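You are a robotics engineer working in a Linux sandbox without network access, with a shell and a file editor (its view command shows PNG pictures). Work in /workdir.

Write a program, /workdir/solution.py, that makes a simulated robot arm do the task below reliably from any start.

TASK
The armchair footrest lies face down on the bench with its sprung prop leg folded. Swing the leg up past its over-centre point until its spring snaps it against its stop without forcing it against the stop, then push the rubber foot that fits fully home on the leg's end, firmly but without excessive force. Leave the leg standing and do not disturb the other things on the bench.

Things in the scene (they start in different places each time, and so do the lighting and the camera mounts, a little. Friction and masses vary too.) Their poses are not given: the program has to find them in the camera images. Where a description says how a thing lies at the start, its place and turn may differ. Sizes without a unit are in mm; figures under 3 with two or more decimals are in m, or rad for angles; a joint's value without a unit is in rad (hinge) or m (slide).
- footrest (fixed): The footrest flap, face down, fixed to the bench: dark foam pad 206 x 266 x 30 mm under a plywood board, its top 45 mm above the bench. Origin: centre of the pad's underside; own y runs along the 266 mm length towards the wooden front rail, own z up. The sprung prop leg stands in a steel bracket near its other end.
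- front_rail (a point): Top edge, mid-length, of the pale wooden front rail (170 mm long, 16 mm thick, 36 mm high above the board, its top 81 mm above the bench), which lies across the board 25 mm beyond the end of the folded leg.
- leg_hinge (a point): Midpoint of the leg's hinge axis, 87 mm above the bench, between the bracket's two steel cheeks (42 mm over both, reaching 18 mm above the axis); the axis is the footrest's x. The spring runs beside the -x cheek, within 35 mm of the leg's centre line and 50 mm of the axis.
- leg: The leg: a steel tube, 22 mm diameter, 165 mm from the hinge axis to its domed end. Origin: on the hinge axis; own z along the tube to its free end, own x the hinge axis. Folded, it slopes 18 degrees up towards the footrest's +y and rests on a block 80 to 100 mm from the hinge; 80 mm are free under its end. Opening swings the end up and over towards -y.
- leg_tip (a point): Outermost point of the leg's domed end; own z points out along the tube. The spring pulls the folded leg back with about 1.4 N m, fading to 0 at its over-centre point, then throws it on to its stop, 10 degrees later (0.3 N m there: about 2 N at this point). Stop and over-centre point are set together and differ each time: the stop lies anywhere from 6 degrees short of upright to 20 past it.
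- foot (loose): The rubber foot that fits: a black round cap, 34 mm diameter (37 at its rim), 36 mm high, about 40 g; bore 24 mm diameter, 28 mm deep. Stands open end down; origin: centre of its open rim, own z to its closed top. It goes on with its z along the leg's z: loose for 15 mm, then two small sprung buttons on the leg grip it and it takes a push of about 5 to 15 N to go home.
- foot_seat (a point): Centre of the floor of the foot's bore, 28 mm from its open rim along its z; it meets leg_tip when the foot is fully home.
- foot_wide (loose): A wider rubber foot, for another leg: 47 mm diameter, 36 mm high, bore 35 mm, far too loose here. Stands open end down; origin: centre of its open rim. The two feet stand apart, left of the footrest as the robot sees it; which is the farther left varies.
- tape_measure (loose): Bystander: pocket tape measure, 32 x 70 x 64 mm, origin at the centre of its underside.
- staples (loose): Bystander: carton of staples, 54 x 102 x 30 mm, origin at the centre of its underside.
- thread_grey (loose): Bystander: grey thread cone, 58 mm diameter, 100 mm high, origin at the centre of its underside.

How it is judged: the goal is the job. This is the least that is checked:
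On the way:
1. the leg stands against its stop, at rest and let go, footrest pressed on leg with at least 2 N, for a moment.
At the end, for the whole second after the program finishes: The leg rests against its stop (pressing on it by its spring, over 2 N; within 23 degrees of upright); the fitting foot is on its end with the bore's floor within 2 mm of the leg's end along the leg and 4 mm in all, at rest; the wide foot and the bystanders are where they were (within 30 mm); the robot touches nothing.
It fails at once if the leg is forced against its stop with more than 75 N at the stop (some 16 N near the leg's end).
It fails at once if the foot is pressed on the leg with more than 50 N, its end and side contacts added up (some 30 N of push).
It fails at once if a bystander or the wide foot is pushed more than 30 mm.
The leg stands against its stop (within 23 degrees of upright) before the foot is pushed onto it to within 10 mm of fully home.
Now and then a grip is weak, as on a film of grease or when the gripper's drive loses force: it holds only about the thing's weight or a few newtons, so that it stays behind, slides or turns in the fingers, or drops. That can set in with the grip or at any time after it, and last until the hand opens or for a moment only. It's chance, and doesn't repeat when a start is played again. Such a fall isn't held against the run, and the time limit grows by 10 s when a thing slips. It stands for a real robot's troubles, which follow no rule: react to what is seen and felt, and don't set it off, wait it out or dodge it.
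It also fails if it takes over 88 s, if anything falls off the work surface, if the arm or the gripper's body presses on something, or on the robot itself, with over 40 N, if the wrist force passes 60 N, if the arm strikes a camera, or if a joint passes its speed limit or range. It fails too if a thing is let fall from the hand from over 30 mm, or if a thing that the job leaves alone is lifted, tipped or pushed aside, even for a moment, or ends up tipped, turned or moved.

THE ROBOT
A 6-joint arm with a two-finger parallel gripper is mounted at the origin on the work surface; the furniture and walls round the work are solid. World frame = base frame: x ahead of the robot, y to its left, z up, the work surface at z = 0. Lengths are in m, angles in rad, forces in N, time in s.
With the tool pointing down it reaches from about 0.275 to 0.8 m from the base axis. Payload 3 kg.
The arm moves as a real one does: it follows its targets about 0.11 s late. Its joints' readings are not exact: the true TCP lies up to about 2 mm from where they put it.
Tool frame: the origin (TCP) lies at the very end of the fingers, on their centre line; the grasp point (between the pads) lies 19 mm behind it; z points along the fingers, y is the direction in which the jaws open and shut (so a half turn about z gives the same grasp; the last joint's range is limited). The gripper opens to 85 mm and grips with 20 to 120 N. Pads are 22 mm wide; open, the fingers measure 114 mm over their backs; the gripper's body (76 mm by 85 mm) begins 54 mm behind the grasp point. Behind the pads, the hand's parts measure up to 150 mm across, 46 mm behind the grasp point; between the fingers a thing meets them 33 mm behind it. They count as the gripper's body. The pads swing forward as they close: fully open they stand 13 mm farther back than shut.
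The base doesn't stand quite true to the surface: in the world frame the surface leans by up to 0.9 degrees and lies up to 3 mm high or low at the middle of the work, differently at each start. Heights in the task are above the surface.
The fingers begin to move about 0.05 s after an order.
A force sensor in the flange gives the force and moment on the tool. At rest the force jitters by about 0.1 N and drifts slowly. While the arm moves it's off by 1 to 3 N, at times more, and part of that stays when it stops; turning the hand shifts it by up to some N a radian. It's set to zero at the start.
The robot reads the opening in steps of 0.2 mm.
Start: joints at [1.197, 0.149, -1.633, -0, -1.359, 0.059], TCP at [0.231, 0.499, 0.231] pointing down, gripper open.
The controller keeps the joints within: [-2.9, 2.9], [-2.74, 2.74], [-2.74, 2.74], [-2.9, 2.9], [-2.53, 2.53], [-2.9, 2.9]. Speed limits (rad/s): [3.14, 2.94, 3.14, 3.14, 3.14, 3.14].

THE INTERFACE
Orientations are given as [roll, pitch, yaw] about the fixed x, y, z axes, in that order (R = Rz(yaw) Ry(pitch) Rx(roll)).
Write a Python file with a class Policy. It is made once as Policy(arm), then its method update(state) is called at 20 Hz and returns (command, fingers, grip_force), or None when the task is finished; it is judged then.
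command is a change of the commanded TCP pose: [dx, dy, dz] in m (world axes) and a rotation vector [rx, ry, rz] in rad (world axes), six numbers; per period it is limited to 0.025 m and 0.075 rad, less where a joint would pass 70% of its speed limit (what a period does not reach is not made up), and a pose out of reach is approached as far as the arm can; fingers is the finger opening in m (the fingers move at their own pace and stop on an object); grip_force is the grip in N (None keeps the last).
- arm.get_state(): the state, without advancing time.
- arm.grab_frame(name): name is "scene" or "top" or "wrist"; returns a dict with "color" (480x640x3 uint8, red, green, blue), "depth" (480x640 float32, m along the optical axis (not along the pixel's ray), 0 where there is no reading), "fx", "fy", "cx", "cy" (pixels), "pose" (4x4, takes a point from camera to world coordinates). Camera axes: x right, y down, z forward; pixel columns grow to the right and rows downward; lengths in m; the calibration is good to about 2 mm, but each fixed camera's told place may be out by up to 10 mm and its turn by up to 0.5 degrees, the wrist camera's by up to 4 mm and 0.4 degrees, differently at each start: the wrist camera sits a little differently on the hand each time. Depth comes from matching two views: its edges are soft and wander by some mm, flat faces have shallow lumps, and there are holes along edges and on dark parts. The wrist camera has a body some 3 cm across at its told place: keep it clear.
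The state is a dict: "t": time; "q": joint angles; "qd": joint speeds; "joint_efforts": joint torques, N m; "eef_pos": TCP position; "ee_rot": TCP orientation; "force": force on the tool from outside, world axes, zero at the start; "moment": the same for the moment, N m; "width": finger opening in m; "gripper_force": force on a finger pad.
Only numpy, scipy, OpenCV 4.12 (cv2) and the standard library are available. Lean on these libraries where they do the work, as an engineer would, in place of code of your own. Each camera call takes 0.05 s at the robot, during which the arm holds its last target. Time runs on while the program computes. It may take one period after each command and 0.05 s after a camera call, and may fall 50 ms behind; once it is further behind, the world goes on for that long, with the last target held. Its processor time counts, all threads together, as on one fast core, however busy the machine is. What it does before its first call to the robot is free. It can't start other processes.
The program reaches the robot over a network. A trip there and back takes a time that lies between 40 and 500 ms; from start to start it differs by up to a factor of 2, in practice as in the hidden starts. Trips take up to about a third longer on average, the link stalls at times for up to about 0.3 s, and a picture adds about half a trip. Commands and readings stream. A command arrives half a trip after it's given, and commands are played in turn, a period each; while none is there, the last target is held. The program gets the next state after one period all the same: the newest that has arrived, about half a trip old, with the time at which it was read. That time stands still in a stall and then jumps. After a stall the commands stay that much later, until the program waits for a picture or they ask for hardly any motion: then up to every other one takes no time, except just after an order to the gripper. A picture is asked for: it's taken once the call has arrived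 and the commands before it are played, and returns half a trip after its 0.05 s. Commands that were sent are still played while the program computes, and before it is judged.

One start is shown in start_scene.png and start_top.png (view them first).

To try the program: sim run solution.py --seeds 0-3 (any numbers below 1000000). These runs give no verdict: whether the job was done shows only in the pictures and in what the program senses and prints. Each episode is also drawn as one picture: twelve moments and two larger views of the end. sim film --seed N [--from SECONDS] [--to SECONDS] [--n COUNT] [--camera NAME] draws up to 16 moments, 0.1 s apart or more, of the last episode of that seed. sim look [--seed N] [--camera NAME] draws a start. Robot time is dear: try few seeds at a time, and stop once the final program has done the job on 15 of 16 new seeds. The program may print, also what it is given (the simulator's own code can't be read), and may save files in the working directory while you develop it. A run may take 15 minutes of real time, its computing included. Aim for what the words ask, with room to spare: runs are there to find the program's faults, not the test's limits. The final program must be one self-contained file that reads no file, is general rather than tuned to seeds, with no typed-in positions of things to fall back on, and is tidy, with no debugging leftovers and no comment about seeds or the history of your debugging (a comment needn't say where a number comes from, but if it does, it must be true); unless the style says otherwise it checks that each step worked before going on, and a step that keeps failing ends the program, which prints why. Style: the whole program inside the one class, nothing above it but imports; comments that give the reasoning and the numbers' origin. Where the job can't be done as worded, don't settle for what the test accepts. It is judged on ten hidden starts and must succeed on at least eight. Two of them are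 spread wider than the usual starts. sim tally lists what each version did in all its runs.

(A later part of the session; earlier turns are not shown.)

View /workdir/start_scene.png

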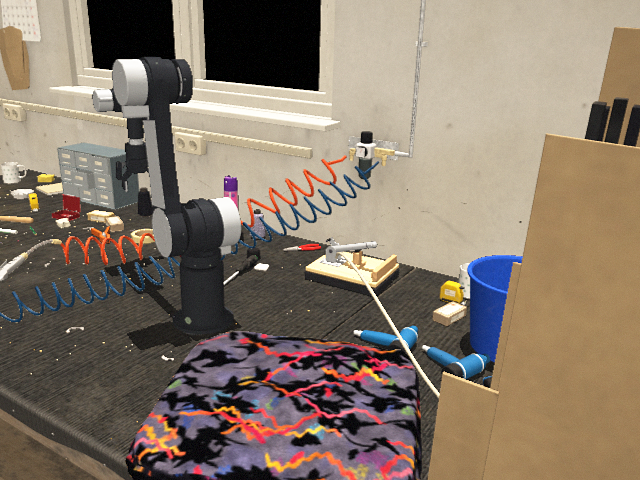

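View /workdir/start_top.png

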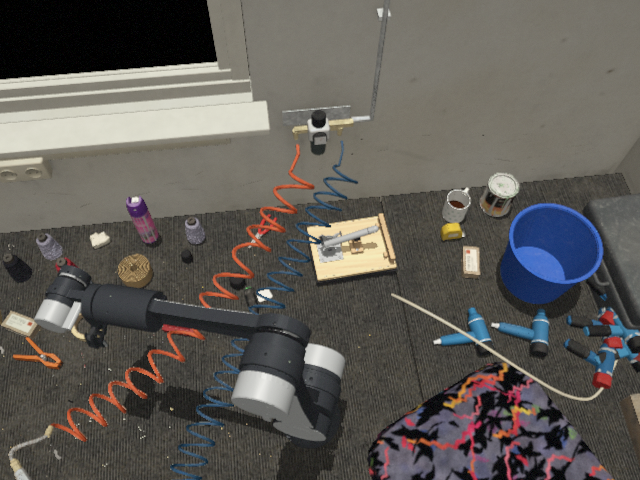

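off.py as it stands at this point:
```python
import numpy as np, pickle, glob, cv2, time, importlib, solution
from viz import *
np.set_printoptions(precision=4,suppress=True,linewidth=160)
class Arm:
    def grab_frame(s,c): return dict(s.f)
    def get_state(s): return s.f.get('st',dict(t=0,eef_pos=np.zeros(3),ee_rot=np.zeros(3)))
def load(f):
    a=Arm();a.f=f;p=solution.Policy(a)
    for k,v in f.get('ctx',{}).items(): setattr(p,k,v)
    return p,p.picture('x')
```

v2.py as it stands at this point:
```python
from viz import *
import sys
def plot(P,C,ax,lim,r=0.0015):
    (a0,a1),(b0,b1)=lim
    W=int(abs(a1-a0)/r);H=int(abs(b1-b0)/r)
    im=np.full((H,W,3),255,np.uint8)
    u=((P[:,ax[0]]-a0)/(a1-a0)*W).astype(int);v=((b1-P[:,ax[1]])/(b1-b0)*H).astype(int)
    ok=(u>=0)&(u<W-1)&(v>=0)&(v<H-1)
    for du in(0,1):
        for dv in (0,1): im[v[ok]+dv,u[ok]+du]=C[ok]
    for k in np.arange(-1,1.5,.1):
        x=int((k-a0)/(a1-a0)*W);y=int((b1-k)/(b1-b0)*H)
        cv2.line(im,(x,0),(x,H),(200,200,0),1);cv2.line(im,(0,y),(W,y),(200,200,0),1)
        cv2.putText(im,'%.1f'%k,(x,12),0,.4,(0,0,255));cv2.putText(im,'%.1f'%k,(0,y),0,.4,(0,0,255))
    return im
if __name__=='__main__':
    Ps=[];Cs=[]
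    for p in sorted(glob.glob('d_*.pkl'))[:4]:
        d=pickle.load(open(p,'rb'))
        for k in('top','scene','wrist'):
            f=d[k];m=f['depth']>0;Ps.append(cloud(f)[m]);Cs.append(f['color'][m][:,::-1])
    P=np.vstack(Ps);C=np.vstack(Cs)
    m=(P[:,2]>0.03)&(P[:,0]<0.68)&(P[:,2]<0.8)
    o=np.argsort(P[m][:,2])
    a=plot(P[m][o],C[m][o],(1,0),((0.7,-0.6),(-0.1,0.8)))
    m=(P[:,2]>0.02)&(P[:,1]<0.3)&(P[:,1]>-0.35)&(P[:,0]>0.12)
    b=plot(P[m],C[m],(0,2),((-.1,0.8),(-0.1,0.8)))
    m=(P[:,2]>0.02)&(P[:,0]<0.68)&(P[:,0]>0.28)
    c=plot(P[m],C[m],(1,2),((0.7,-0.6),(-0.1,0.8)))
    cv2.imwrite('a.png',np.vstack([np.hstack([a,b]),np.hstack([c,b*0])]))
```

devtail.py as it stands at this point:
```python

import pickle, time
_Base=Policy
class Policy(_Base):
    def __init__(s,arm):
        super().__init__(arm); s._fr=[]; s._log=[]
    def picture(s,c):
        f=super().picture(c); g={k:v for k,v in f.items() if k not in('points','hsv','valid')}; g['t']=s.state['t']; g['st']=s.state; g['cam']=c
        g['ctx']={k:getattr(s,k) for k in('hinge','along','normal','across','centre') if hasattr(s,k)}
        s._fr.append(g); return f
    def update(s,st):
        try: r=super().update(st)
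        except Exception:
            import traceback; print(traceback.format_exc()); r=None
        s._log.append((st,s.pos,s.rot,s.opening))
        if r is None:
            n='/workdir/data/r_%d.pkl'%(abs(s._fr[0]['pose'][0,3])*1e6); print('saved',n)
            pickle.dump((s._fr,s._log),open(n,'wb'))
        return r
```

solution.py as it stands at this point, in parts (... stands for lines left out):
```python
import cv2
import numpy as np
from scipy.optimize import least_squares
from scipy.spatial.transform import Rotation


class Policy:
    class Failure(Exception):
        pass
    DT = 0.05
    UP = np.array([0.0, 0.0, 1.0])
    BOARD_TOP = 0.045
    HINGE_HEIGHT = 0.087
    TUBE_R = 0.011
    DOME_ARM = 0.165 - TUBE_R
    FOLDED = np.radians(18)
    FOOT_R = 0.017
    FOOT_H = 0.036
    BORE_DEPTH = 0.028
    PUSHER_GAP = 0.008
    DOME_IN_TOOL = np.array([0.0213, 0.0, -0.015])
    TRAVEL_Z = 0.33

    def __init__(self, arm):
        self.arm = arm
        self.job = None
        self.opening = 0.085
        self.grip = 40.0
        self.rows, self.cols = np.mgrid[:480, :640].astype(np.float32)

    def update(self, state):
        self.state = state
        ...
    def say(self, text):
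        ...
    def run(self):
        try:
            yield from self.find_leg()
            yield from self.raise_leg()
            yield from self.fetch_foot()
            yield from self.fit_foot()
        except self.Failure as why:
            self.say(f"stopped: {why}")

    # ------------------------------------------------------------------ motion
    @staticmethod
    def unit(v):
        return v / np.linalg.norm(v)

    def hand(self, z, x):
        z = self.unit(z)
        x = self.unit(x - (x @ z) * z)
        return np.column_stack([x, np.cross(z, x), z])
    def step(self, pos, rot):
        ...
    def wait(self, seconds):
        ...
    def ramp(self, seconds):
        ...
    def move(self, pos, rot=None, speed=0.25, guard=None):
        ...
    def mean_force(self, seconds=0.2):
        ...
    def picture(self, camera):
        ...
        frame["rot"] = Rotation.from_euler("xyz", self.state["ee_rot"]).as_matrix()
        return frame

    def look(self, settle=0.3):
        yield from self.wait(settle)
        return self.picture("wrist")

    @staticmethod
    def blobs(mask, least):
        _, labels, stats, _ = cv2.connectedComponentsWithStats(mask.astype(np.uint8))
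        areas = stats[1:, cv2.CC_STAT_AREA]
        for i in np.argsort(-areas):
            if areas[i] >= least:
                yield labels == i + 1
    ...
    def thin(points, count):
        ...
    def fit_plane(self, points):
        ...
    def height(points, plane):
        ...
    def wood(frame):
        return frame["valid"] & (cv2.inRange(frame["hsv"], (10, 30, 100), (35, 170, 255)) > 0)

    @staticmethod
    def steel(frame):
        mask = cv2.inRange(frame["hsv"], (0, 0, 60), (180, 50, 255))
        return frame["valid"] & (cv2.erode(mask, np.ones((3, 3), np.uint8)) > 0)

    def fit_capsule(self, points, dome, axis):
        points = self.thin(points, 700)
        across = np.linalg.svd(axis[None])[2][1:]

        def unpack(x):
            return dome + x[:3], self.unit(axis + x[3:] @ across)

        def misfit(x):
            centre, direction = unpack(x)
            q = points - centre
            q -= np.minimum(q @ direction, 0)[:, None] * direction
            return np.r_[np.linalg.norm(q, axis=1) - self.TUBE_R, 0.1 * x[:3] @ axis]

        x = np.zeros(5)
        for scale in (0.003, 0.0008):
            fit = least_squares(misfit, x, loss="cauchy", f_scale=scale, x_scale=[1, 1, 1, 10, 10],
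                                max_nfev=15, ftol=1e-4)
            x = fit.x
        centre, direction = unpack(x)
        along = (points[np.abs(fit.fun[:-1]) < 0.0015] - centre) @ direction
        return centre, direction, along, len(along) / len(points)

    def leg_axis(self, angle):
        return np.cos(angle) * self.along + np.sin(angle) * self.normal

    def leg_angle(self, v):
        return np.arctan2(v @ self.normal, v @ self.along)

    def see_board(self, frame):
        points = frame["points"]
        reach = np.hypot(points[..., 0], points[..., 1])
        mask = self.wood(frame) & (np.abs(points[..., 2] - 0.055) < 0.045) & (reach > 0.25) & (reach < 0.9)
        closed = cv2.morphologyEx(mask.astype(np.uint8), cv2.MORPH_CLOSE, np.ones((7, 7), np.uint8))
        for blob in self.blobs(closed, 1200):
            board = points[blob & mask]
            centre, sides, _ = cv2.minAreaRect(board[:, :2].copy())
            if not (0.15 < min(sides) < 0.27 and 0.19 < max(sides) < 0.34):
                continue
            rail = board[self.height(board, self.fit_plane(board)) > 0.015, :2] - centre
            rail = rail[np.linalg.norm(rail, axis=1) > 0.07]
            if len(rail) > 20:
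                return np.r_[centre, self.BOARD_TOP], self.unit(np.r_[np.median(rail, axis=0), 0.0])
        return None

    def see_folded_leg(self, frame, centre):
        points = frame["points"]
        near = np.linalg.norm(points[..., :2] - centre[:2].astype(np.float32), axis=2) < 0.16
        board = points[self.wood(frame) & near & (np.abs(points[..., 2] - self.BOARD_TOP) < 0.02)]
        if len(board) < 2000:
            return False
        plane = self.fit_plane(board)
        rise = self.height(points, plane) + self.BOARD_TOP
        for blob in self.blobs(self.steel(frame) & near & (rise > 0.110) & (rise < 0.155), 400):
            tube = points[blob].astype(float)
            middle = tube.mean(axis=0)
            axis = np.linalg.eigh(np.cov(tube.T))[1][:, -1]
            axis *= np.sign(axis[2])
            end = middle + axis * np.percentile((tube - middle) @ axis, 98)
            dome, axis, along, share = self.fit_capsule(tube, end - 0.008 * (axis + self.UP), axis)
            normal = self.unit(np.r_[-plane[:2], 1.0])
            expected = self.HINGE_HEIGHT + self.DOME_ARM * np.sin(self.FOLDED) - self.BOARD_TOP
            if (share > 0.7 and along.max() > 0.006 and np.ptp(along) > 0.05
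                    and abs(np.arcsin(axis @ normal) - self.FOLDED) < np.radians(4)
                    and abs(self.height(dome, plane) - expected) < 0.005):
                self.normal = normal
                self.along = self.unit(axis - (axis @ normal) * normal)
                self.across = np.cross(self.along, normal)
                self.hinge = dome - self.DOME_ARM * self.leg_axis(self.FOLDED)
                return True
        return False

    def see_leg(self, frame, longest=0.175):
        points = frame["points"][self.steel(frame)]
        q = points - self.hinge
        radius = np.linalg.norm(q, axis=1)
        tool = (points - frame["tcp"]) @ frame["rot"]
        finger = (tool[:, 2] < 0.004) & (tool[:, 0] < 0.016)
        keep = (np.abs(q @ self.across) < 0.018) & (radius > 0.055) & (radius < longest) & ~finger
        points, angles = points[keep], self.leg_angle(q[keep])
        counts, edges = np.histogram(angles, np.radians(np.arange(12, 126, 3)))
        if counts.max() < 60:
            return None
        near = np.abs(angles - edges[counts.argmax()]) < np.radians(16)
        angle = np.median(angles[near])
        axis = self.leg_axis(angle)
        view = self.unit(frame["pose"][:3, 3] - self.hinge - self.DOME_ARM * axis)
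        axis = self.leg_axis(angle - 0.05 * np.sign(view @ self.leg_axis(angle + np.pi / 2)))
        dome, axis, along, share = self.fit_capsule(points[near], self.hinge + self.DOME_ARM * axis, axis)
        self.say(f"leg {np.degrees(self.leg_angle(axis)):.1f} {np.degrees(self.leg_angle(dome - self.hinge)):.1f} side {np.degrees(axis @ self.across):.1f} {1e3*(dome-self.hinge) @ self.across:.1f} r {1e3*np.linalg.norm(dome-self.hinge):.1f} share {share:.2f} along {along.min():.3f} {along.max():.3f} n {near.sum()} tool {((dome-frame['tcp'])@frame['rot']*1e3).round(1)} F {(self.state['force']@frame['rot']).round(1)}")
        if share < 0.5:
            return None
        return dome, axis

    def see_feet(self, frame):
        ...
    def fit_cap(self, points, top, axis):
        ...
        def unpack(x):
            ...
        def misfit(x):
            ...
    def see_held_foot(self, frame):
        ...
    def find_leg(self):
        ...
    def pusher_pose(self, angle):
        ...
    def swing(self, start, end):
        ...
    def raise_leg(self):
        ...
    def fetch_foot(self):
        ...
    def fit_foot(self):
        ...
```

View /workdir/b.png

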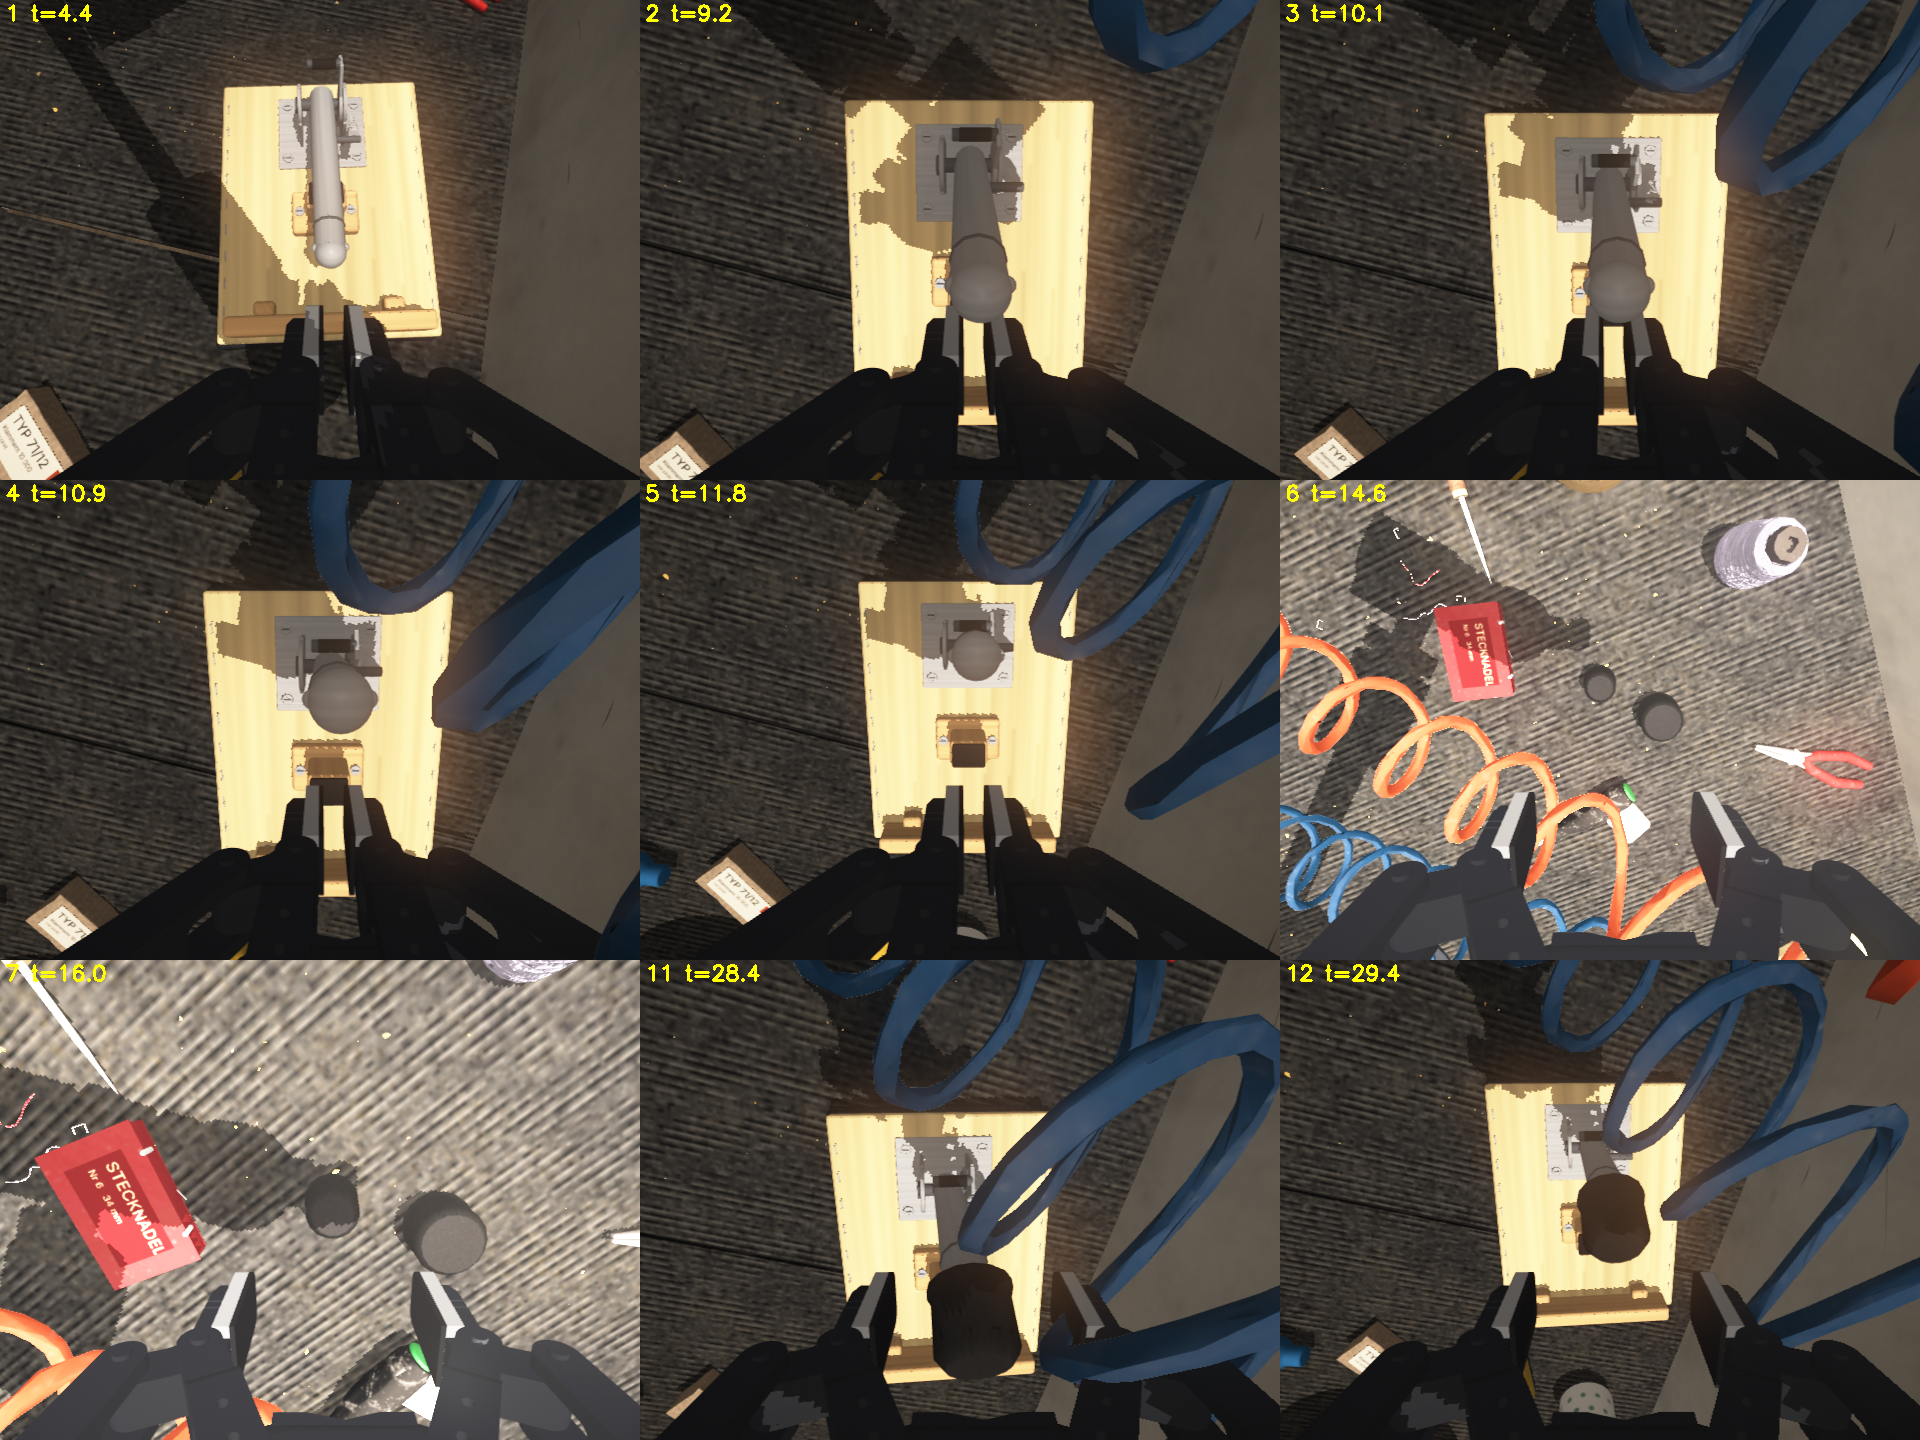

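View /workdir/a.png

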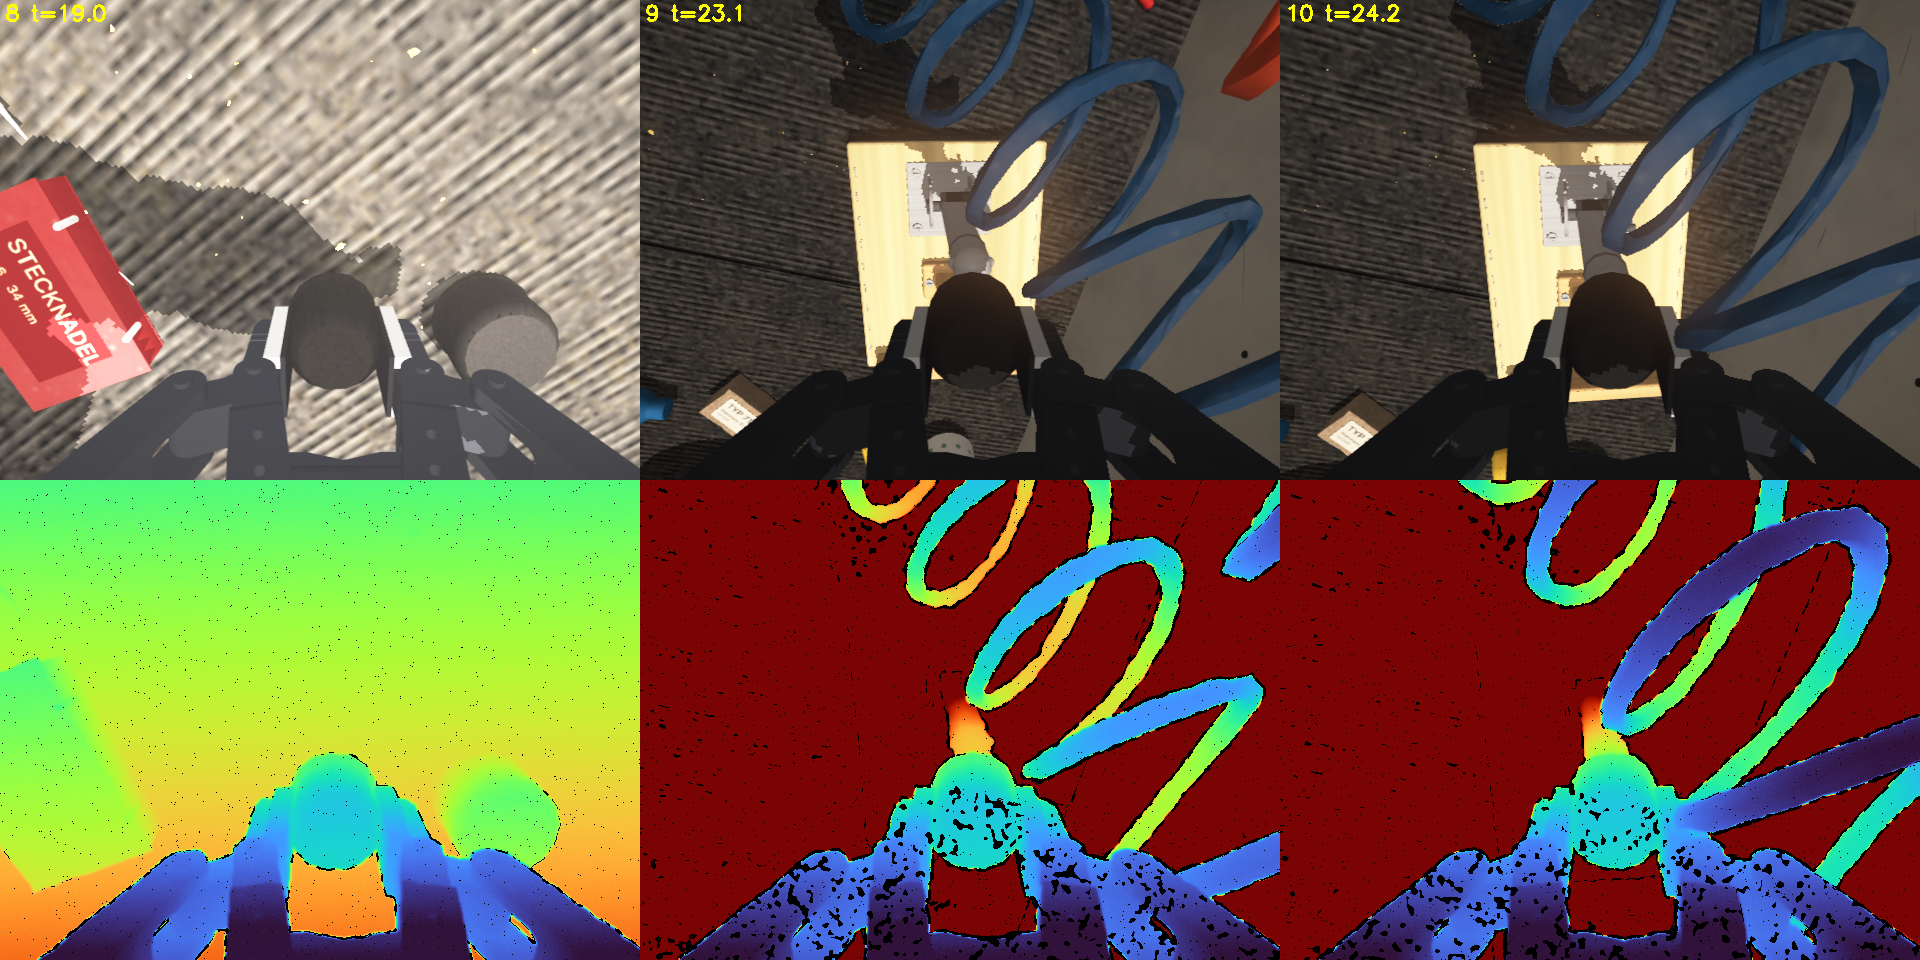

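```bash
cd /workdir; cat > v5.py <<'E'
from off import *
from v2 import plot
fr,log=pickle.load(open('data/r_373319.pkl','rb'))
ims=[]
for i in (8,9):
    p,f=load(fr[i]);T=(f['points']-f['tcp'])@f['rot'];m=f['valid']&(abs(T[...,1])<.03)&(abs(T[...,0])<.03)&(T[...,2]>-.04)&(T[...,2]<.03)
    C=(f['color'][...,::-1]);m2=m&(abs(T[...,1])<.004)
    a=plot(T[m2],C[m2],(0,2),((-.03,.03),(.03,-.04)),.00012)
    m3=m&(abs(T[...,0])<.004)
    b=plot(T[m3],C[m3],(1,2),((-.03,.03),(.03,-.04)),.00012)
    Z=cv2.applyColorMap(np.clip((T[...,2]+.03)/.05*255,0,255).astype('u1'),cv2.COLORMAP_TURBO)
    c=plot(T[m],Z[m],(1,0),((-.03,.03),(-.035,.035)),.00012)
    cr=cv2.resize(C[250:420,260:410],(500,a.shape[0]),interpolation=cv2.INTER_CUBIC); cr=np.clip(cr*(2.+2*(i-8)),0,255).astype('u1')
    ims.append(np.hstack([a[:583],b[:583],c[:583],cr[:583]]))
cv2.imwrite('a.png',np.vstack(ims))
E
python3 v5.py
```

View /workdir/a.png

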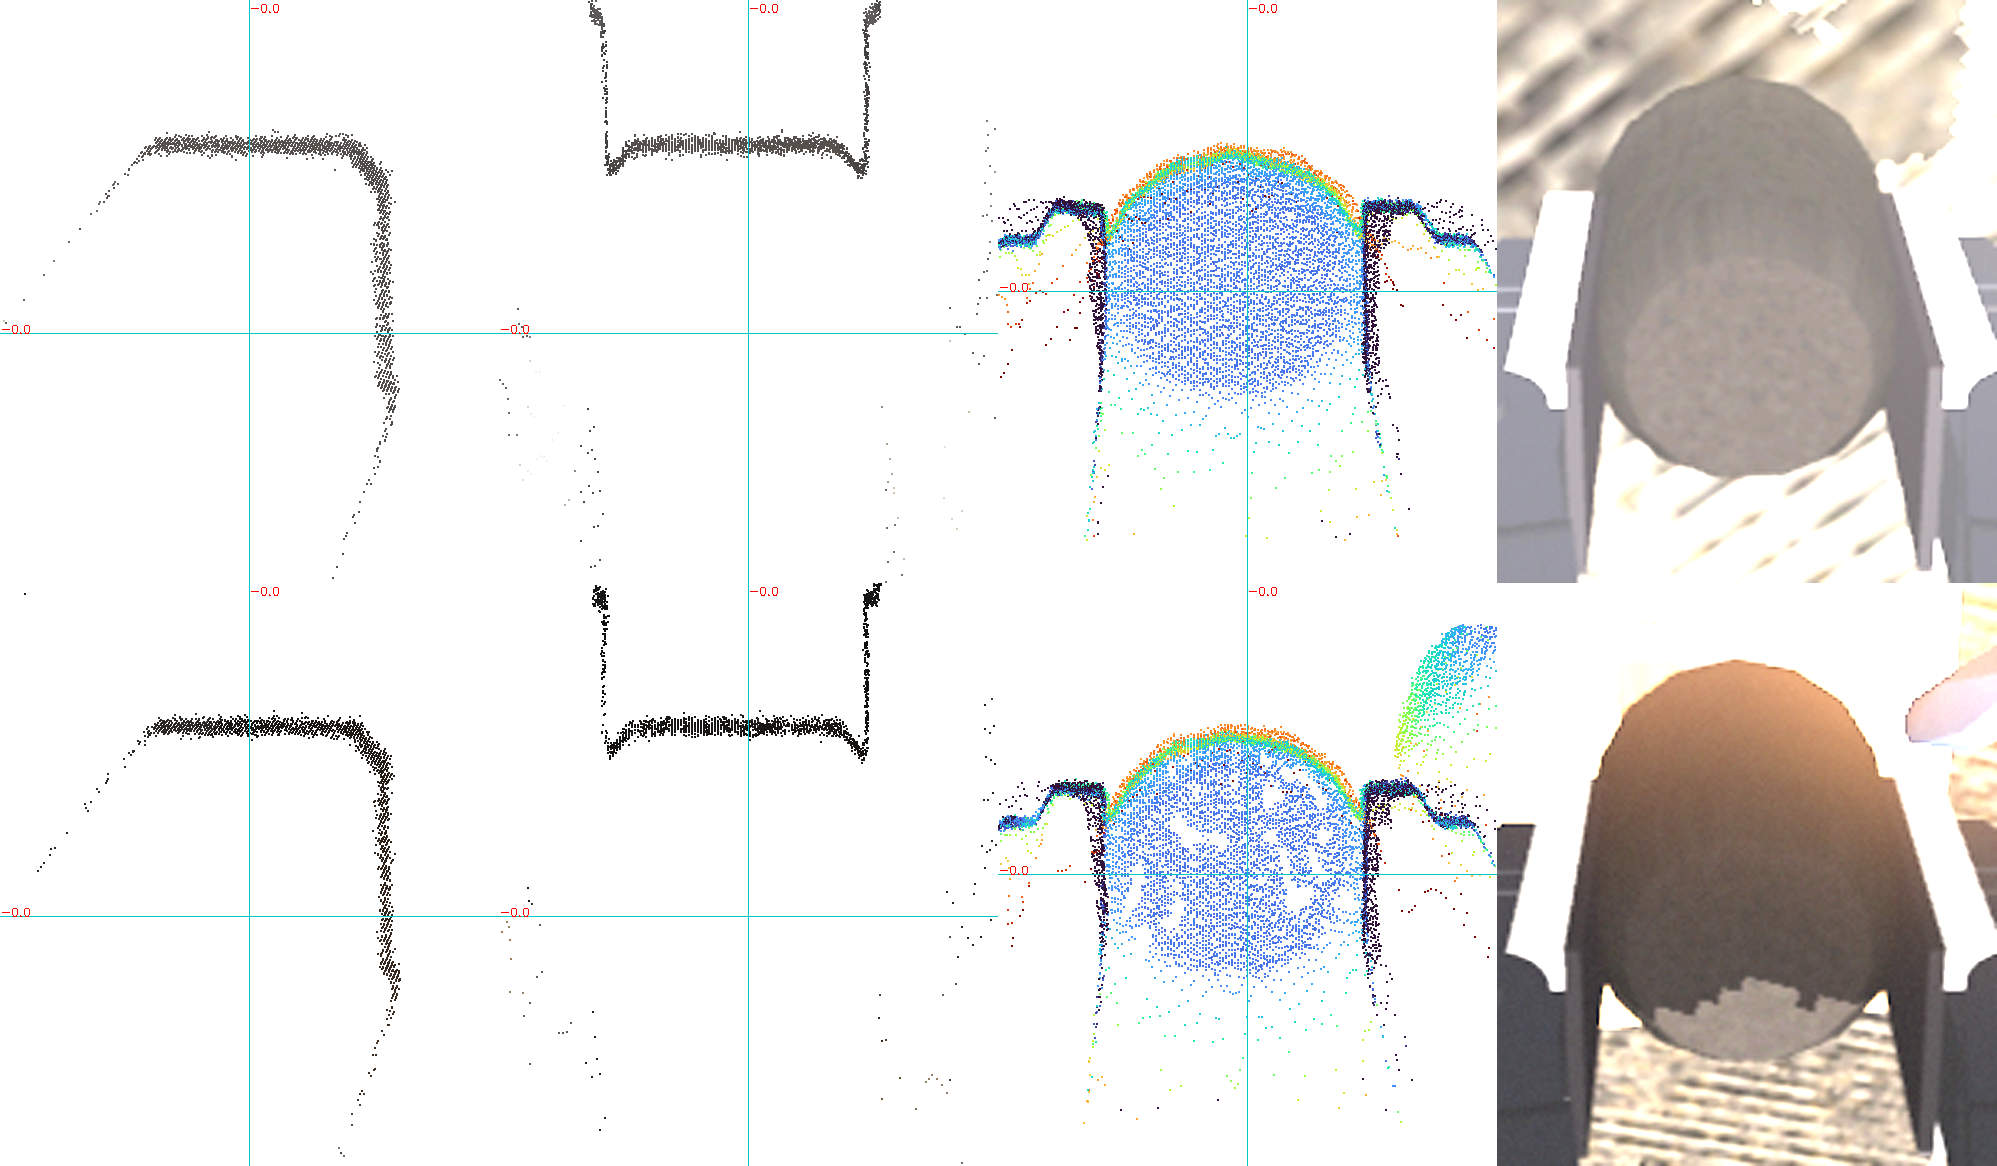

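```bash
cd /workdir; cat > edit1.py <<'E'
s=open('solution.py').read()
a=s.index('    def see_leg(');
s=s[:a]+'''    def see_leg(self, frame):
        points = frame["points"][self.solid(frame)]
        q = points - self.hinge.astype(np.float32)
        radius = np.linalg.norm(q, axis=1)
        keep = (np.abs(q @ self.across) < 0.018) & (radius > 0.06) & (radius < 0.172) & (q[:, 2] > 0.04)
        points = points[keep]
        tool = (points - frame["tcp"]) @ frame["rot"]
        points = points[(tool[:, 2] > 0.004) | (tool[:, 0] > 0.016)]
        if len(points) < 150:
            return None
        sample = self.thin(points, 500)
        axes = [self.leg_axis(a) for a in np.radians(np.arange(50, 118))]
        scores = [np.exp(-(self.capsule(sample, self.hinge + self.DOME_ARM * a, a) / 0.003) ** 2).sum() for a in axes]
        axis = axes[np.argmax(scores)]
        guess = self.hinge + self.DOME_ARM * axis
        points = points[np.abs(self.capsule(points, guess, axis)) < 0.006]
        if len(points) < 150:
            return None
        sample = self.thin(points, 600)

        def misfit(dome):
            return np.r_[self.capsule(sample, dome, self.unit(dome - self.hinge)), 0.3 * (dome - guess)]

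        dome = self.solve(misfit, guess).x
        axis = self.unit(dome - self.hinge)
        good = points[np.abs(self.capsule(points, dome, axis)) < 0.0012] - dome
        on_dome = np.sum(good @ axis > 0.003)
        spread = np.ptp(np.percentile(good @ self.across, [3, 97])) if len(good) else 0
        self.say(f"leg {np.degrees(self.leg_angle(axis)):.1f} side {1e3*(dome-self.hinge) @ self.across:.1f} r {1e3*np.linalg.norm(dome-self.hinge):.1f} good {len(good)}/{len(points)} dome {on_dome} spread {spread*1e3:.0f} tool {((dome-frame['tcp'])@frame['rot']*1e3).round(1)}")  # DBG
        if len(good) < max(150, 0.6 * len(points)) or spread < 0.008:
            return None
        return dome, on_dome > 80 and spread > 0.012

    def foot_shape(self, points, centre, axis):
        q = points - centre
        z = q @ axis
        edge = 0.004
        out = np.c_[np.linalg.norm(q - z[:, None] * axis, axis=1) - self.FOOT_R, np.abs(z) - self.FOOT_H / 2] + edge
        return np.linalg.norm(np.maximum(out, 0), axis=1) + np.minimum(out.max(axis=1), 0) - edge

    def fit_foot(self, points, eye, axes):
        points = self.thin(points, 400)
        middle = np.median(points, axis=0)
        guess = middle + 0.015 * self.unit(middle - eye)
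        best = None
        for axis in axes:
            across = 30 * np.linalg.svd(axis[None])[2][1:]
            fit = self.solve(lambda x: self.foot_shape(points, guess + x[:3], self.unit(axis + x[3:] @ across)), np.zeros(5))
            share = np.mean(np.abs(fit.fun) < 0.0012)
            if best is None or share > best[2]:
                best = guess + fit.x[:3], self.unit(axis + fit.x[3:] @ across), share
            if share > 0.9:
                break
        return best

    def see_feet(self, frame):
        points = frame["points"]
        plane = self.fit_plane(points[frame["valid"] & (np.abs(points[..., 2]) < 0.015)])
        rise = self.height(points, plane)
        solid = self.solid(frame)
        self.clutter = np.vstack([self.clutter, self.thin(points[solid & (rise > 0.008) & (frame["depth"] > 0.19)], 4000)])
        found = []
        mask = solid & (rise > 0.028) & (rise < 0.05)
        closed = cv2.morphologyEx(mask.astype(np.uint8), cv2.MORPH_CLOSE, np.ones((5, 5), np.uint8))
        for blob in self.blobs(closed, 150):
            top = points[blob & mask]
            level = np.median(rise[blob & mask])
            centre, radius = cv2.minEnclosingCircle(top[:, :2].copy())
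            fill = cv2.contourArea(cv2.convexHull(top[:, :2] * 1000)) / (np.pi * (radius * 1000) ** 2)
            if radius < 0.03: self.say(f"blob {np.round(centre,4)} r {radius*1e3:.1f} fill {fill:.2f} level {level*1e3:.1f}")  # DBG
            if abs(level - self.FOOT_H) < 0.003 and fill > 0.7 and 0.013 < radius < 0.0195:
                found.append(np.r_[centre, plane @ np.r_[centre, 1.0] + self.FOOT_H / 2])
        return found

    def see_held_foot(self, frame):
        tool = (frame["points"][self.solid(frame) & (frame["depth"] < 0.21)] - frame["tcp"]) @ frame["rot"]
        tool = tool[(np.abs(tool[:, 0]) < 0.04) & (tool[:, 2] > -0.047) & (tool[:, 2] < 0.03) & (np.abs(tool[:, 1]) < 0.02)]
        for reach in (0.011, 0.013):
            middle = np.array([0.0]) if reach == 0.011 else centre[1]
            part = tool[np.abs(tool[:, 1] - middle) < reach]
            if len(part) < 500:
                return None
            eye = (frame["pose"][:3, 3] - frame["tcp"]) @ frame["rot"]
            tilts = self.tilt + np.radians([0, 30, -30]) if reach == 0.011 else [np.arctan2(axis[0], -axis[2])]
            centre, axis, share = self.fit_foot(part, eye, [np.array([np.sin(t), 0, -np.cos(t)]) for t in tilts])
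        self.say(f"held {(centre*1e3).round(1)} axis {np.degrees(axis).round(1)} share {share:.2f} n {len(part)} w {self.state['width']*1e3:.1f} gf {self.state['gripper_force']:.0f}")  # DBG
        if share < 0.6:
            return None
        self.tilt = np.arctan2(axis[0], -axis[2])
        return centre, np.array([np.sin(self.tilt), 0, -np.cos(self.tilt)])

    def see_foot_on_leg(self, frame):
        points = frame["points"][self.solid(frame)]
        axis = self.unit(self.dome - self.hinge)
        q = points - self.dome
        z = q @ axis
        keep = (np.linalg.norm(q - z[:, None] * axis, axis=1) < 0.028) & (z > -0.012) & (z < 0.055)
        points = points[keep]
        tool = (points - frame["tcp"]) @ frame["rot"]
        points = points[(tool[:, 2] > 0) | (np.abs(tool[:, 1]) < self.state["width"] / 2 - 0.004)]
        if len(points) < 400:
            return None
        centre, own, share = self.fit_foot(points, frame["pose"][:3, 3], [axis])
        seat = centre + (self.BORE_DEPTH - self.FOOT_H / 2) * own - self.dome - self.TUBE_R * axis
        self.say(f"on leg: seat {(seat @ frame['rot'] * 1e3).round(1)} tilt {np.degrees(np.arccos(own @ axis)):.1f} share {share:.2f} n {len(points)}")  # DBG
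        if share < 0.6 or own @ axis < np.cos(0.6):
            return None
        return seat @ axis, centre + self.FOOT_H / 2 * own

    def clearance(self, pos, rot, opening, foot):
        points = self.clutter[np.linalg.norm(self.clutter - pos, axis=1) < 0.3]
        points = points[np.linalg.norm(points - foot, axis=1) > 0.03]
        if len(points) < 5:
            return 1.0
        tool = (points - pos) @ rot
        parts = [(0, 0.012, opening / 2 + 0.015, 0), (0, 0.02, 0.075, -0.045), (0, 0.04, 0.045, -0.07), (0.08, 0.02, 0.03, -0.125)]
        gaps = [np.max([np.abs(tool[:, 0] - x) - dx, np.abs(tool[:, 1]) - dy, tool[:, 2] - z], axis=0) for x, dx, dy, z in parts]
        return np.partition(np.min(gaps, axis=0), 3)[3]

    # -------------------------------------------------------------------- steps
    @staticmethod
    def heading(angle):
        return np.array([np.cos(angle), np.sin(angle), 0.0])

    @staticmethod
    def bearing(v):
        return np.arctan2(v[1], v[0])

    @staticmethod
    def spun(rot, axis, degrees):
        return Rotation.from_rotvec(np.radians(degrees) * axis).as_matrix() @ rot

    def travel(self, pos, rot, watch=None):
        p0, r0 = self.pos, self.rot
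        ends = [self.TRAVEL_R * self.heading(self.bearing(p)) + self.TRAVEL_Z * self.UP for p in (p0, pos)]
        over = [np.r_[0.7 * p[:2] + 0.3 * e[:2], max(p[2], 0.6 * self.TRAVEL_Z)] for p, e in zip((p0, pos), ends)]
        knots = np.array([p0, over[0], ends[0], ends[1], over[1], pos])
        path = BSpline(np.r_[0, 0, np.linspace(0, 1, 5), 1, 1], knots, 2)(np.linspace(0, 1, 100))
        run = np.r_[0, np.cumsum(np.linalg.norm(np.diff(path, axis=0), axis=1))]
        turn = Rotation.from_matrix(rot @ r0.T).as_rotvec()
        for u in self.ramp(max(run[-1] / 0.22, np.linalg.norm(turn) / 0.7, 1.0)):
            p = np.array([np.interp(u * run[-1], run, path[:, k]) for k in range(3)])
            yield self.step(p, Rotation.from_rotvec(u * turn).as_matrix() @ r0)
            if watch and not watch():
                return False
        return True

    def find_leg(self):
        for _ in range(3):
            board = self.see_board(self.picture("top"))
            if board:
                break
            yield np.zeros(6)
        else:
            raise self.Failure("the top camera shows no footrest")
        centre, along = board
        self.centre = centre
        self.opening = self.PUSHER_GAP
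        rot = self.hand(-self.UP * np.sin(1.0) - along * np.cos(1.0), self.UP)
        yield from self.travel(centre + 0.13 * along + 0.19 * self.UP, rot)
        for shift in (0, 0.03, -0.03):
            yield from self.move(centre + 0.13 * along + 0.19 * self.UP + shift * (along + rot[:, 1]))
            frame = yield from self.look()
            if self.see_folded_leg(frame, centre):
                self.say(f"hinge {self.hinge.round(4)} along {self.along.round(3)} top {along.round(3)}")  # DBG
                return
        raise self.Failure("the wrist camera shows no folded leg on the footrest")

    def pusher_pose(self, angle):
        slope = np.radians(np.interp(np.degrees(angle), [18, 78, 110], [58, 83, 110]))
        rot = self.hand(-self.leg_axis(slope), self.leg_axis(slope + np.pi / 2))
        return self.hinge + self.DOME_ARM * self.leg_axis(angle) - rot @ self.DOME_IN_TOOL, rot

    def swing(self, start, end, limit):
        base = self.state["force"]
        for u in self.ramp(max(abs(end - start) / np.radians(18), 0.4)):
            angle = start + u * (end - start)
            yield self.step(*self.pusher_pose(angle))
            if -(self.state["force"] - base) @ self.leg_axis(angle + np.pi / 2) > limit:
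                yield from self.move(*self.pusher_pose(max(start, angle - np.radians(4))))
                raise self.Failure(f"the leg resists at {np.degrees(angle):.0f} degrees")

    def measure_leg(self, angle):
        pos, rot = self.pusher_pose(angle)
        pivot = pos + rot @ self.DOME_IN_TOOL
        for roll in (0, 15, -15):
            if roll:
                turned = self.spun(rot, rot[:, 0], roll)
                yield from self.move(pivot - turned @ self.DOME_IN_TOOL, turned)
            seen = self.see_leg((yield from self.look()))
            if seen:
                if roll:
                    yield from self.move(pos, rot)
                self.dome = seen[0]
                return self.leg_angle(self.dome - self.hinge)
        raise self.Failure("the leg is not where the fingers should have brought it")

    def raise_leg(self):
        start, angle = self.FOLDED - np.radians(4), np.radians(70)
        pos, rot = self.pusher_pose(start)
        yield from self.move(pos - 0.045 * rot[:, 2], rot)
        if not (yield from self.move(pos, rot, speed=0.05, guard=8)):
            raise self.Failure("something is in the way under the leg's end")
        yield from self.swing(start, angle, 25)
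        offset = (yield from self.measure_leg(angle)) - angle
        for goal in np.radians(np.arange(78, 107, 4)):
            yield from self.swing(angle, goal - offset, 8)
            angle = goal - offset
            if (yield from self.measure_leg(angle)) - goal > np.radians(2.5):
                break
        else:
            raise self.Failure("the leg never sprang over")
        yield from self.move(self.pos - 0.004 * self.rot[:, 0] - 0.04 * self.rot[:, 2])
        seen = self.see_leg((yield from self.look()))
        if seen:
            self.dome = seen[0]

    def holding(self):
        return self.state["width"] > 0.026

    def find_foot(self):
        self.opening = self.OPEN
        for sweep in (1.0, 0.75, 1.25):
            where = self.bearing(self.centre) + sweep
            yield from self.travel(0.5 * self.heading(where) + 0.3 * self.UP, self.hand(-self.UP, self.heading(where + 0.7)))
            feet = self.see_feet((yield from self.look()))
            if feet:
                return feet[0]
        raise self.Failure("no foot of the right size in sight")

    def pick(self, foot):
        self.opening = self.OPEN
        options = [self.hand(-self.normal, self.heading(a)) for a in np.radians(np.arange(40, 150, 10))]
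        depth = 0.006 * self.normal
        rot = max(options, key=lambda r: min(self.clearance(foot - depth, r, self.OPEN, foot), 0.025) + 0.002 * r[:, 0] @ self.rot[:, 0])
        self.say(f"yaw {np.degrees(self.bearing(rot[:, 0])):.0f} clearance {self.clearance(foot - depth, rot, self.OPEN, foot):.3f}")  # DBG
        yield from self.move(foot + 0.09 * self.normal, rot)
        near = [f for f in self.see_feet((yield from self.look())) if np.linalg.norm(f - foot) < 0.02]
        if near:
            foot = near[0]
        yield from self.move(foot + 0.03 * self.normal, rot, speed=0.15)
        if not (yield from self.move(foot - depth, rot, speed=0.05, guard=8)):
            yield from self.move(foot + 0.09 * self.normal)
            return False
        yield from self.wait(0.3)
        self.opening, self.grip = 0.015, 70.0
        yield from self.wait(0.9)
        yield from self.move(self.pos + 0.025 * self.normal, speed=0.06)
        self.tilt = 0.0
        frame = yield from self.look()
        self.held = self.see_held_foot(frame) if self.holding() else None
        if self.held and self.held[0][2] < 0.002:
            return True
        yield from self.move(foot - depth + 0.002 * self.normal, speed=0.05, guard=8)
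        self.opening = self.OPEN
        yield from self.wait(0.6)
        yield from self.move(foot + 0.09 * self.normal)
        return False

    def foot_pose(self, gap, spin=0):
        centre, own = self.held
        axis = self.unit(self.dome - self.hinge)
        rot = self.hand(-axis, -self.along) @ self.hand(-own, np.array([1.0, 0, 0])).T
        rot = self.spun(rot, axis, spin)
        return self.dome + (self.TUBE_R + gap + self.FOOT_H / 2) * axis - rot @ centre, rot

    def push(self, to_go):
        axis = self.unit(self.dome - self.hinge)
        yield from self.wait(0.3)
        base = yield from self.mean_force()
        start, origin = self.pos, np.array(self.state["eef_pos"])
        began = seen = self.state["t"]
        force = np.zeros(3)
        outcome = "no end"
        while self.state["t"] - began < 16:
            force += 0.6 * (self.state["force"] - base - force)
            thrust = force @ axis
            side = force - thrust * axis
            left = to_go - (origin - self.state["eef_pos"]) @ axis
            self.trace.append((self.state["t"], to_go - (start - self.pos) @ axis, left, *(force @ self.rot), self.state["width"], self.state["gripper_force"]))  # DBG
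            if thrust > self.HOME_FORCE:
                outcome = "firm"
                break
            if left < -0.004 or np.linalg.norm(side) > 12:
                break
            speed = np.interp(left, [0.002, 0.005, 0.015, 0.020], [0.0015, 0.004, 0.004, 0.010])
            speed = min(speed, np.interp(thrust, [10, 17], [0.006, 0.0012]))
            size = np.linalg.norm(side)
            give = 0.0003 * max(size - 2.5, 0) * side / max(size, 1e-6)
            fresh, seen = self.state["t"] > seen, self.state["t"]
            yield self.step(self.pos + fresh * self.DT * (give - speed * axis), self.rot)
        for c in self.wait(0.3):
            yield c
            self.trace.append((self.state["t"], 0, to_go - (origin - self.state["eef_pos"]) @ axis, *((self.state["force"] - base) @ self.rot), self.state["width"], self.state["gripper_force"]))  # DBG
        self.say(f"push {outcome} left {left*1e3:.1f} peak {max(-t[5] for t in self.trace[-8:]):.1f} side {np.abs(np.array(self.trace)[:, 3:5]).max(0).round(1)}")  # DBG
        yield from self.move(self.pos + max(thrust, 0) / 7000 * axis)
        return outcome == "firm" and left < 0.003

    def mount(self):
        if not (yield from self.travel(*self.foot_pose(0.04), watch=self.holding)):
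            return False
        for spin in (0, 25, -25, 50, -50):
            yield from self.move(*self.foot_pose(0.04, spin))
            frame = yield from self.look(0.4)
            if not self.holding():
                return False
            held, leg = self.see_held_foot(frame), self.see_leg(frame)
            self.held = held or self.held
            if held and leg and leg[1]:
                self.dome = leg[0]
                break
        else:
            raise self.Failure("no clear view of the foot and the leg's end")
        self.spin = spin
        yield from self.move(*self.foot_pose(0.003, spin), speed=0.05)
        firm = yield from self.push(self.BORE_DEPTH + 0.003)
        if not firm:
            frame = yield from self.look()
            self.see_held_foot(frame)
            self.see_foot_on_leg(frame)
        self.opening = self.OPEN
        yield from self.wait(0.6)
        return True

    def seat(self):
        axis = self.unit(self.dome - self.hinge)
        for _ in range(4):
            for spin in self.spin + np.array([0, 25, -25, 50]):
                rot = self.spun(self.hand(-axis, -self.along), axis, spin)
                yield from self.move(self.dome + 0.055 * axis, rot, speed=0.1)
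                seen = self.see_foot_on_leg((yield from self.look(0.4)))
                if seen:
                    break
            else:
                return False
            short, top = seen
            if short < 0.001:
                return True
            self.opening = 0.0
            yield from self.wait(0.6)
            yield from self.move(self.dome + ((top - self.dome) @ axis + 0.007) * axis, speed=0.05)
            yield from self.push(short + 0.007)
            self.opening = self.OPEN
        raise self.Failure("the foot will not go home")

    def fit(self):
        foot = None
        for _ in range(4):
            foot = yield from self.find_foot()
            if (yield from self.pick(foot)) and (yield from self.mount()) and (yield from self.seat()):
                self.say("done")
                return
        raise self.Failure("the foot keeps getting lost")
'''
a=s.index('    def fit_capsule(');b=s.index('    def leg_axis(')
s=s[:a]+'''    @staticmethod
    def solid(frame):
        hose = cv2.inRange(frame["hsv"], (95, 70, 35), (125, 255, 255)) | cv2.inRange(frame["hsv"], (3, 130, 130), (14, 255, 255))
        depth = frame["depth"]
        kernel = np.ones((3, 3), np.uint8)
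        jump = cv2.dilate(depth, kernel) - cv2.erode(np.where(depth > 0, depth, np.float32(9)), kernel)
        return frame["valid"] & (cv2.dilate(hose, kernel) == 0) & (jump < 0.04 * depth)

    @staticmethod
    def solve(misfit, x):
        for scale in (0.003, 0.0008):
            fit = least_squares(misfit, x, loss="cauchy", f_scale=scale, x_scale=0.005, max_nfev=12, ftol=1e-3, gtol=None)
            x = fit.x
        return fit

    def capsule(self, points, dome, axis):
        q = points - dome
        return np.linalg.norm(q - np.minimum(q @ axis, 0)[:, None] * axis, axis=1) - self.TUBE_R

'''+s[b:]
s=s.replace('''            dome, axis, along, share = self.fit_capsule(tube, end - 0.008 * (axis + self.UP), axis)
''','''            tube, guess = self.thin(tube, 700), end - 0.008 * (axis + self.UP)
            across = 10 * np.linalg.svd(axis[None])[2][1:]
            fit = self.solve(lambda x: self.capsule(tube, guess + x[:3], self.unit(axis + x[3:] @ across)), np.zeros(5))
            dome, axis = guess + fit.x[:3], self.unit(axis + fit.x[3:] @ across)
            along = (tube[np.abs(fit.fun) < 0.0015] - dome) @ axis
            share = len(along) / len(tube)
''')
s=s.replace("self.steel(frame) & near","self.solid(frame) & near")
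a=s.index('    @staticmethod\n    def steel');b=s.index('    @staticmethod\n    def solid')
s=s[:a]+s[b:]
s=s.replace("            yield from self.fetch_foot()\n            yield from self.fit_foot()\n","            yield from self.fit()\n")
s=s.replace("    TRAVEL_Z = 0.33\n","    TRAVEL_Z = 0.35\n    TRAVEL_R = 0.46\n    OPEN = 0.06\n    HOME_FORCE = 20.0\n")
s=s.replace("        self.grip = 40.0\n","        self.grip = 40.0\n        self.clutter = np.zeros((0, 3))\n        self.tilt = 0.0\n        self.trace = []  # DBG\n")
s=s.replace("from scipy.optimize","from scipy.interpolate import BSpline\nfrom scipy.optimize")
s=s.replace('''                return np.r_[centre, self.BOARD_TOP], self.unit(np.r_[np.median(rail, axis=0), 0.0])''','''                sides = [self.heading(np.radians(turn + 90 * k)) for k in range(4)]
                return np.r_[centre, self.BOARD_TOP], max(sides, key=lambda v: v[:2] @ rail.mean(axis=0))''').replace("centre, sides, _ = cv2.minA","centre, sides, turn = cv2.minA")
open('solution.py','w').write(s)
E
python3 edit1.py; sed -i "s/'centre') if/'centre','dome','tilt') if/; s/pickle.dump((s._fr,s._log)/pickle.dump((s._fr,s._log,s.trace)/" devtail.py
python3 -c "
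from off import *
for n in glob.glob('data/d_*'):
    p,f=load(pickle.load(open(n,'rb'))['top']); print(p.see_board(f))
fr=pickle.load(open('data/r_373319.pkl','rb'))[0]
p,f=load(fr[1]);print(p.see_folded_leg(f,p.centre),p.hinge)
for i in (2,3,4,5,9,10):
    p,f=load(fr[i]);t=time.time();r=p.see_leg(f);print(time.time()-t)
    if i==9: dome=r[0]
for i in (6,7):
    p,f=load(fr[i]);t=time.time();print(p.see_feet(f),time.time()-t)
for i in (8,9,10):
    p,f=load(fr[i]);t=time.time();p.see_held_foot(f);print(time.time()-t)
for i in (11,12):
    p,f=load(fr[i]);p.dome=dome;t=time.time();p.see_foot_on_leg(f);print(time.time()-t)
"
```

```text
(array([ 0.5867, -0.319 ,  0.045 ]), array([ 0.0626, -0.998 ,  0.    ]))
(array([ 0.5468, -0.2517,  0.045 ]), array([ 0.2813, -0.9596,  0.    ]))
(array([ 0.5295, -0.2478,  0.045 ]), array([-0.2333, -0.9724,  0.    ]))
(array([ 0.5399, -0.1875,  0.045 ]), array([-0.2392, -0.971 ,  0.    ]))
True [ 0.5276 -0.1919  0.0865]
[  9.2 s] leg 69.9 side -0.4 r 154.3 good 6023/6069 dome 2131 spread 17 tool [ 20.5   0.5 -14. ]
0.048455238342285156
[ 10.1 s] leg 79.3 side -0.5 r 154.2 good 5270/5317 dome 2258 spread 16 tool [ 20.8   0.  -14. ]
0.05492687225341797
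[ 10.9 s] leg 92.6 side -0.4 r 154.0 good 2926/2978 dome 2842 spread 17 tool [ 46.1   0.  -13.4]
0.0542144775390625
[ 11.8 s] leg 92.2 side -0.4 r 154.1 good 1532/1574 dome 1513 spread 17 tool [53.6  0.4 35.2]
0.1958627700805664
[ 23.1 s] leg 92.3 side -0.7 r 154.0 good 1628/1662 dome 605 spread 16 tool [ 0.5 -0.2 64.3]
0.050873756408691406
[ 24.2 s] leg 92.1 side -0.3 r 154.8 good 1166/1169 dome 0 spread 14 tool [ 1.6 -2.2 25.5]
0.053360700607299805
[ 14.6 s] blob [0.4812 0.2163] r 24.0 fill 0.87 level 35.5
[ 14.6 s] blob [0.4341 0.2783] r 15.8 fill 0.89 level 35.4
[ 14.6 s] blob [0.6099 0.3401] r 27.8 fill 0.38 level 39.9
[ 14.6 s] blob [0.3611 0.1402] r 21.0 fill 0.62 level 31.2
[ 14.6 s] blob [0.404  0.1453] r 14.6 fill 0.61 level 31.8
[ 14.6 s] blob [0.4998 0.4567] r 20.1 fill 0.12 level 36.3
[array([0.4341, 0.2783, 0.019 ])] 0.047963857650756836
[ 16.0 s] blob [0.4798 0.2178] r 23.7 fill 0.85 level 35.7
[ 16.0 s] blob [0.434  0.2785] r 17.0 fill 0.85 level 35.5
[ 16.0 s] blob [0.6003 0.3209] r 13.8 fill 0.17 level 35.4
[array([0.434 , 0.2785, 0.0186])] 0.0381932258605957
[ 19.0 s] held [-0.8 -1.5 -4.4] axis [ -0.7  -0.5 -57.3] share 0.92 n 7316 w 31.4 gf 69
0.24857521057128906
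[ 23.1 s] held [-0.6 -1.6 -4.6] axis [ -1.2  -0.2 -57.3] share 0.91 n 6502 w 31.4 gf 69
0.04487133026123047
[ 24.2 s] held [-0.5 -1.6 -4.6] axis [ -0.8   0.2 -57.3] share 0.85 n 7262 w 31.4 gf 69
0.09052491188049316
[ 28.4 s] on leg: seat [-14.8   1.7  -9.7] tilt 33.1 share 0.84 n 7951
0.05900073051452637
[ 29.4 s] on leg: seat [-14.7   2.   -9.8] tilt 33.1 share 0.93 n 4623
0.13155126571655273
```

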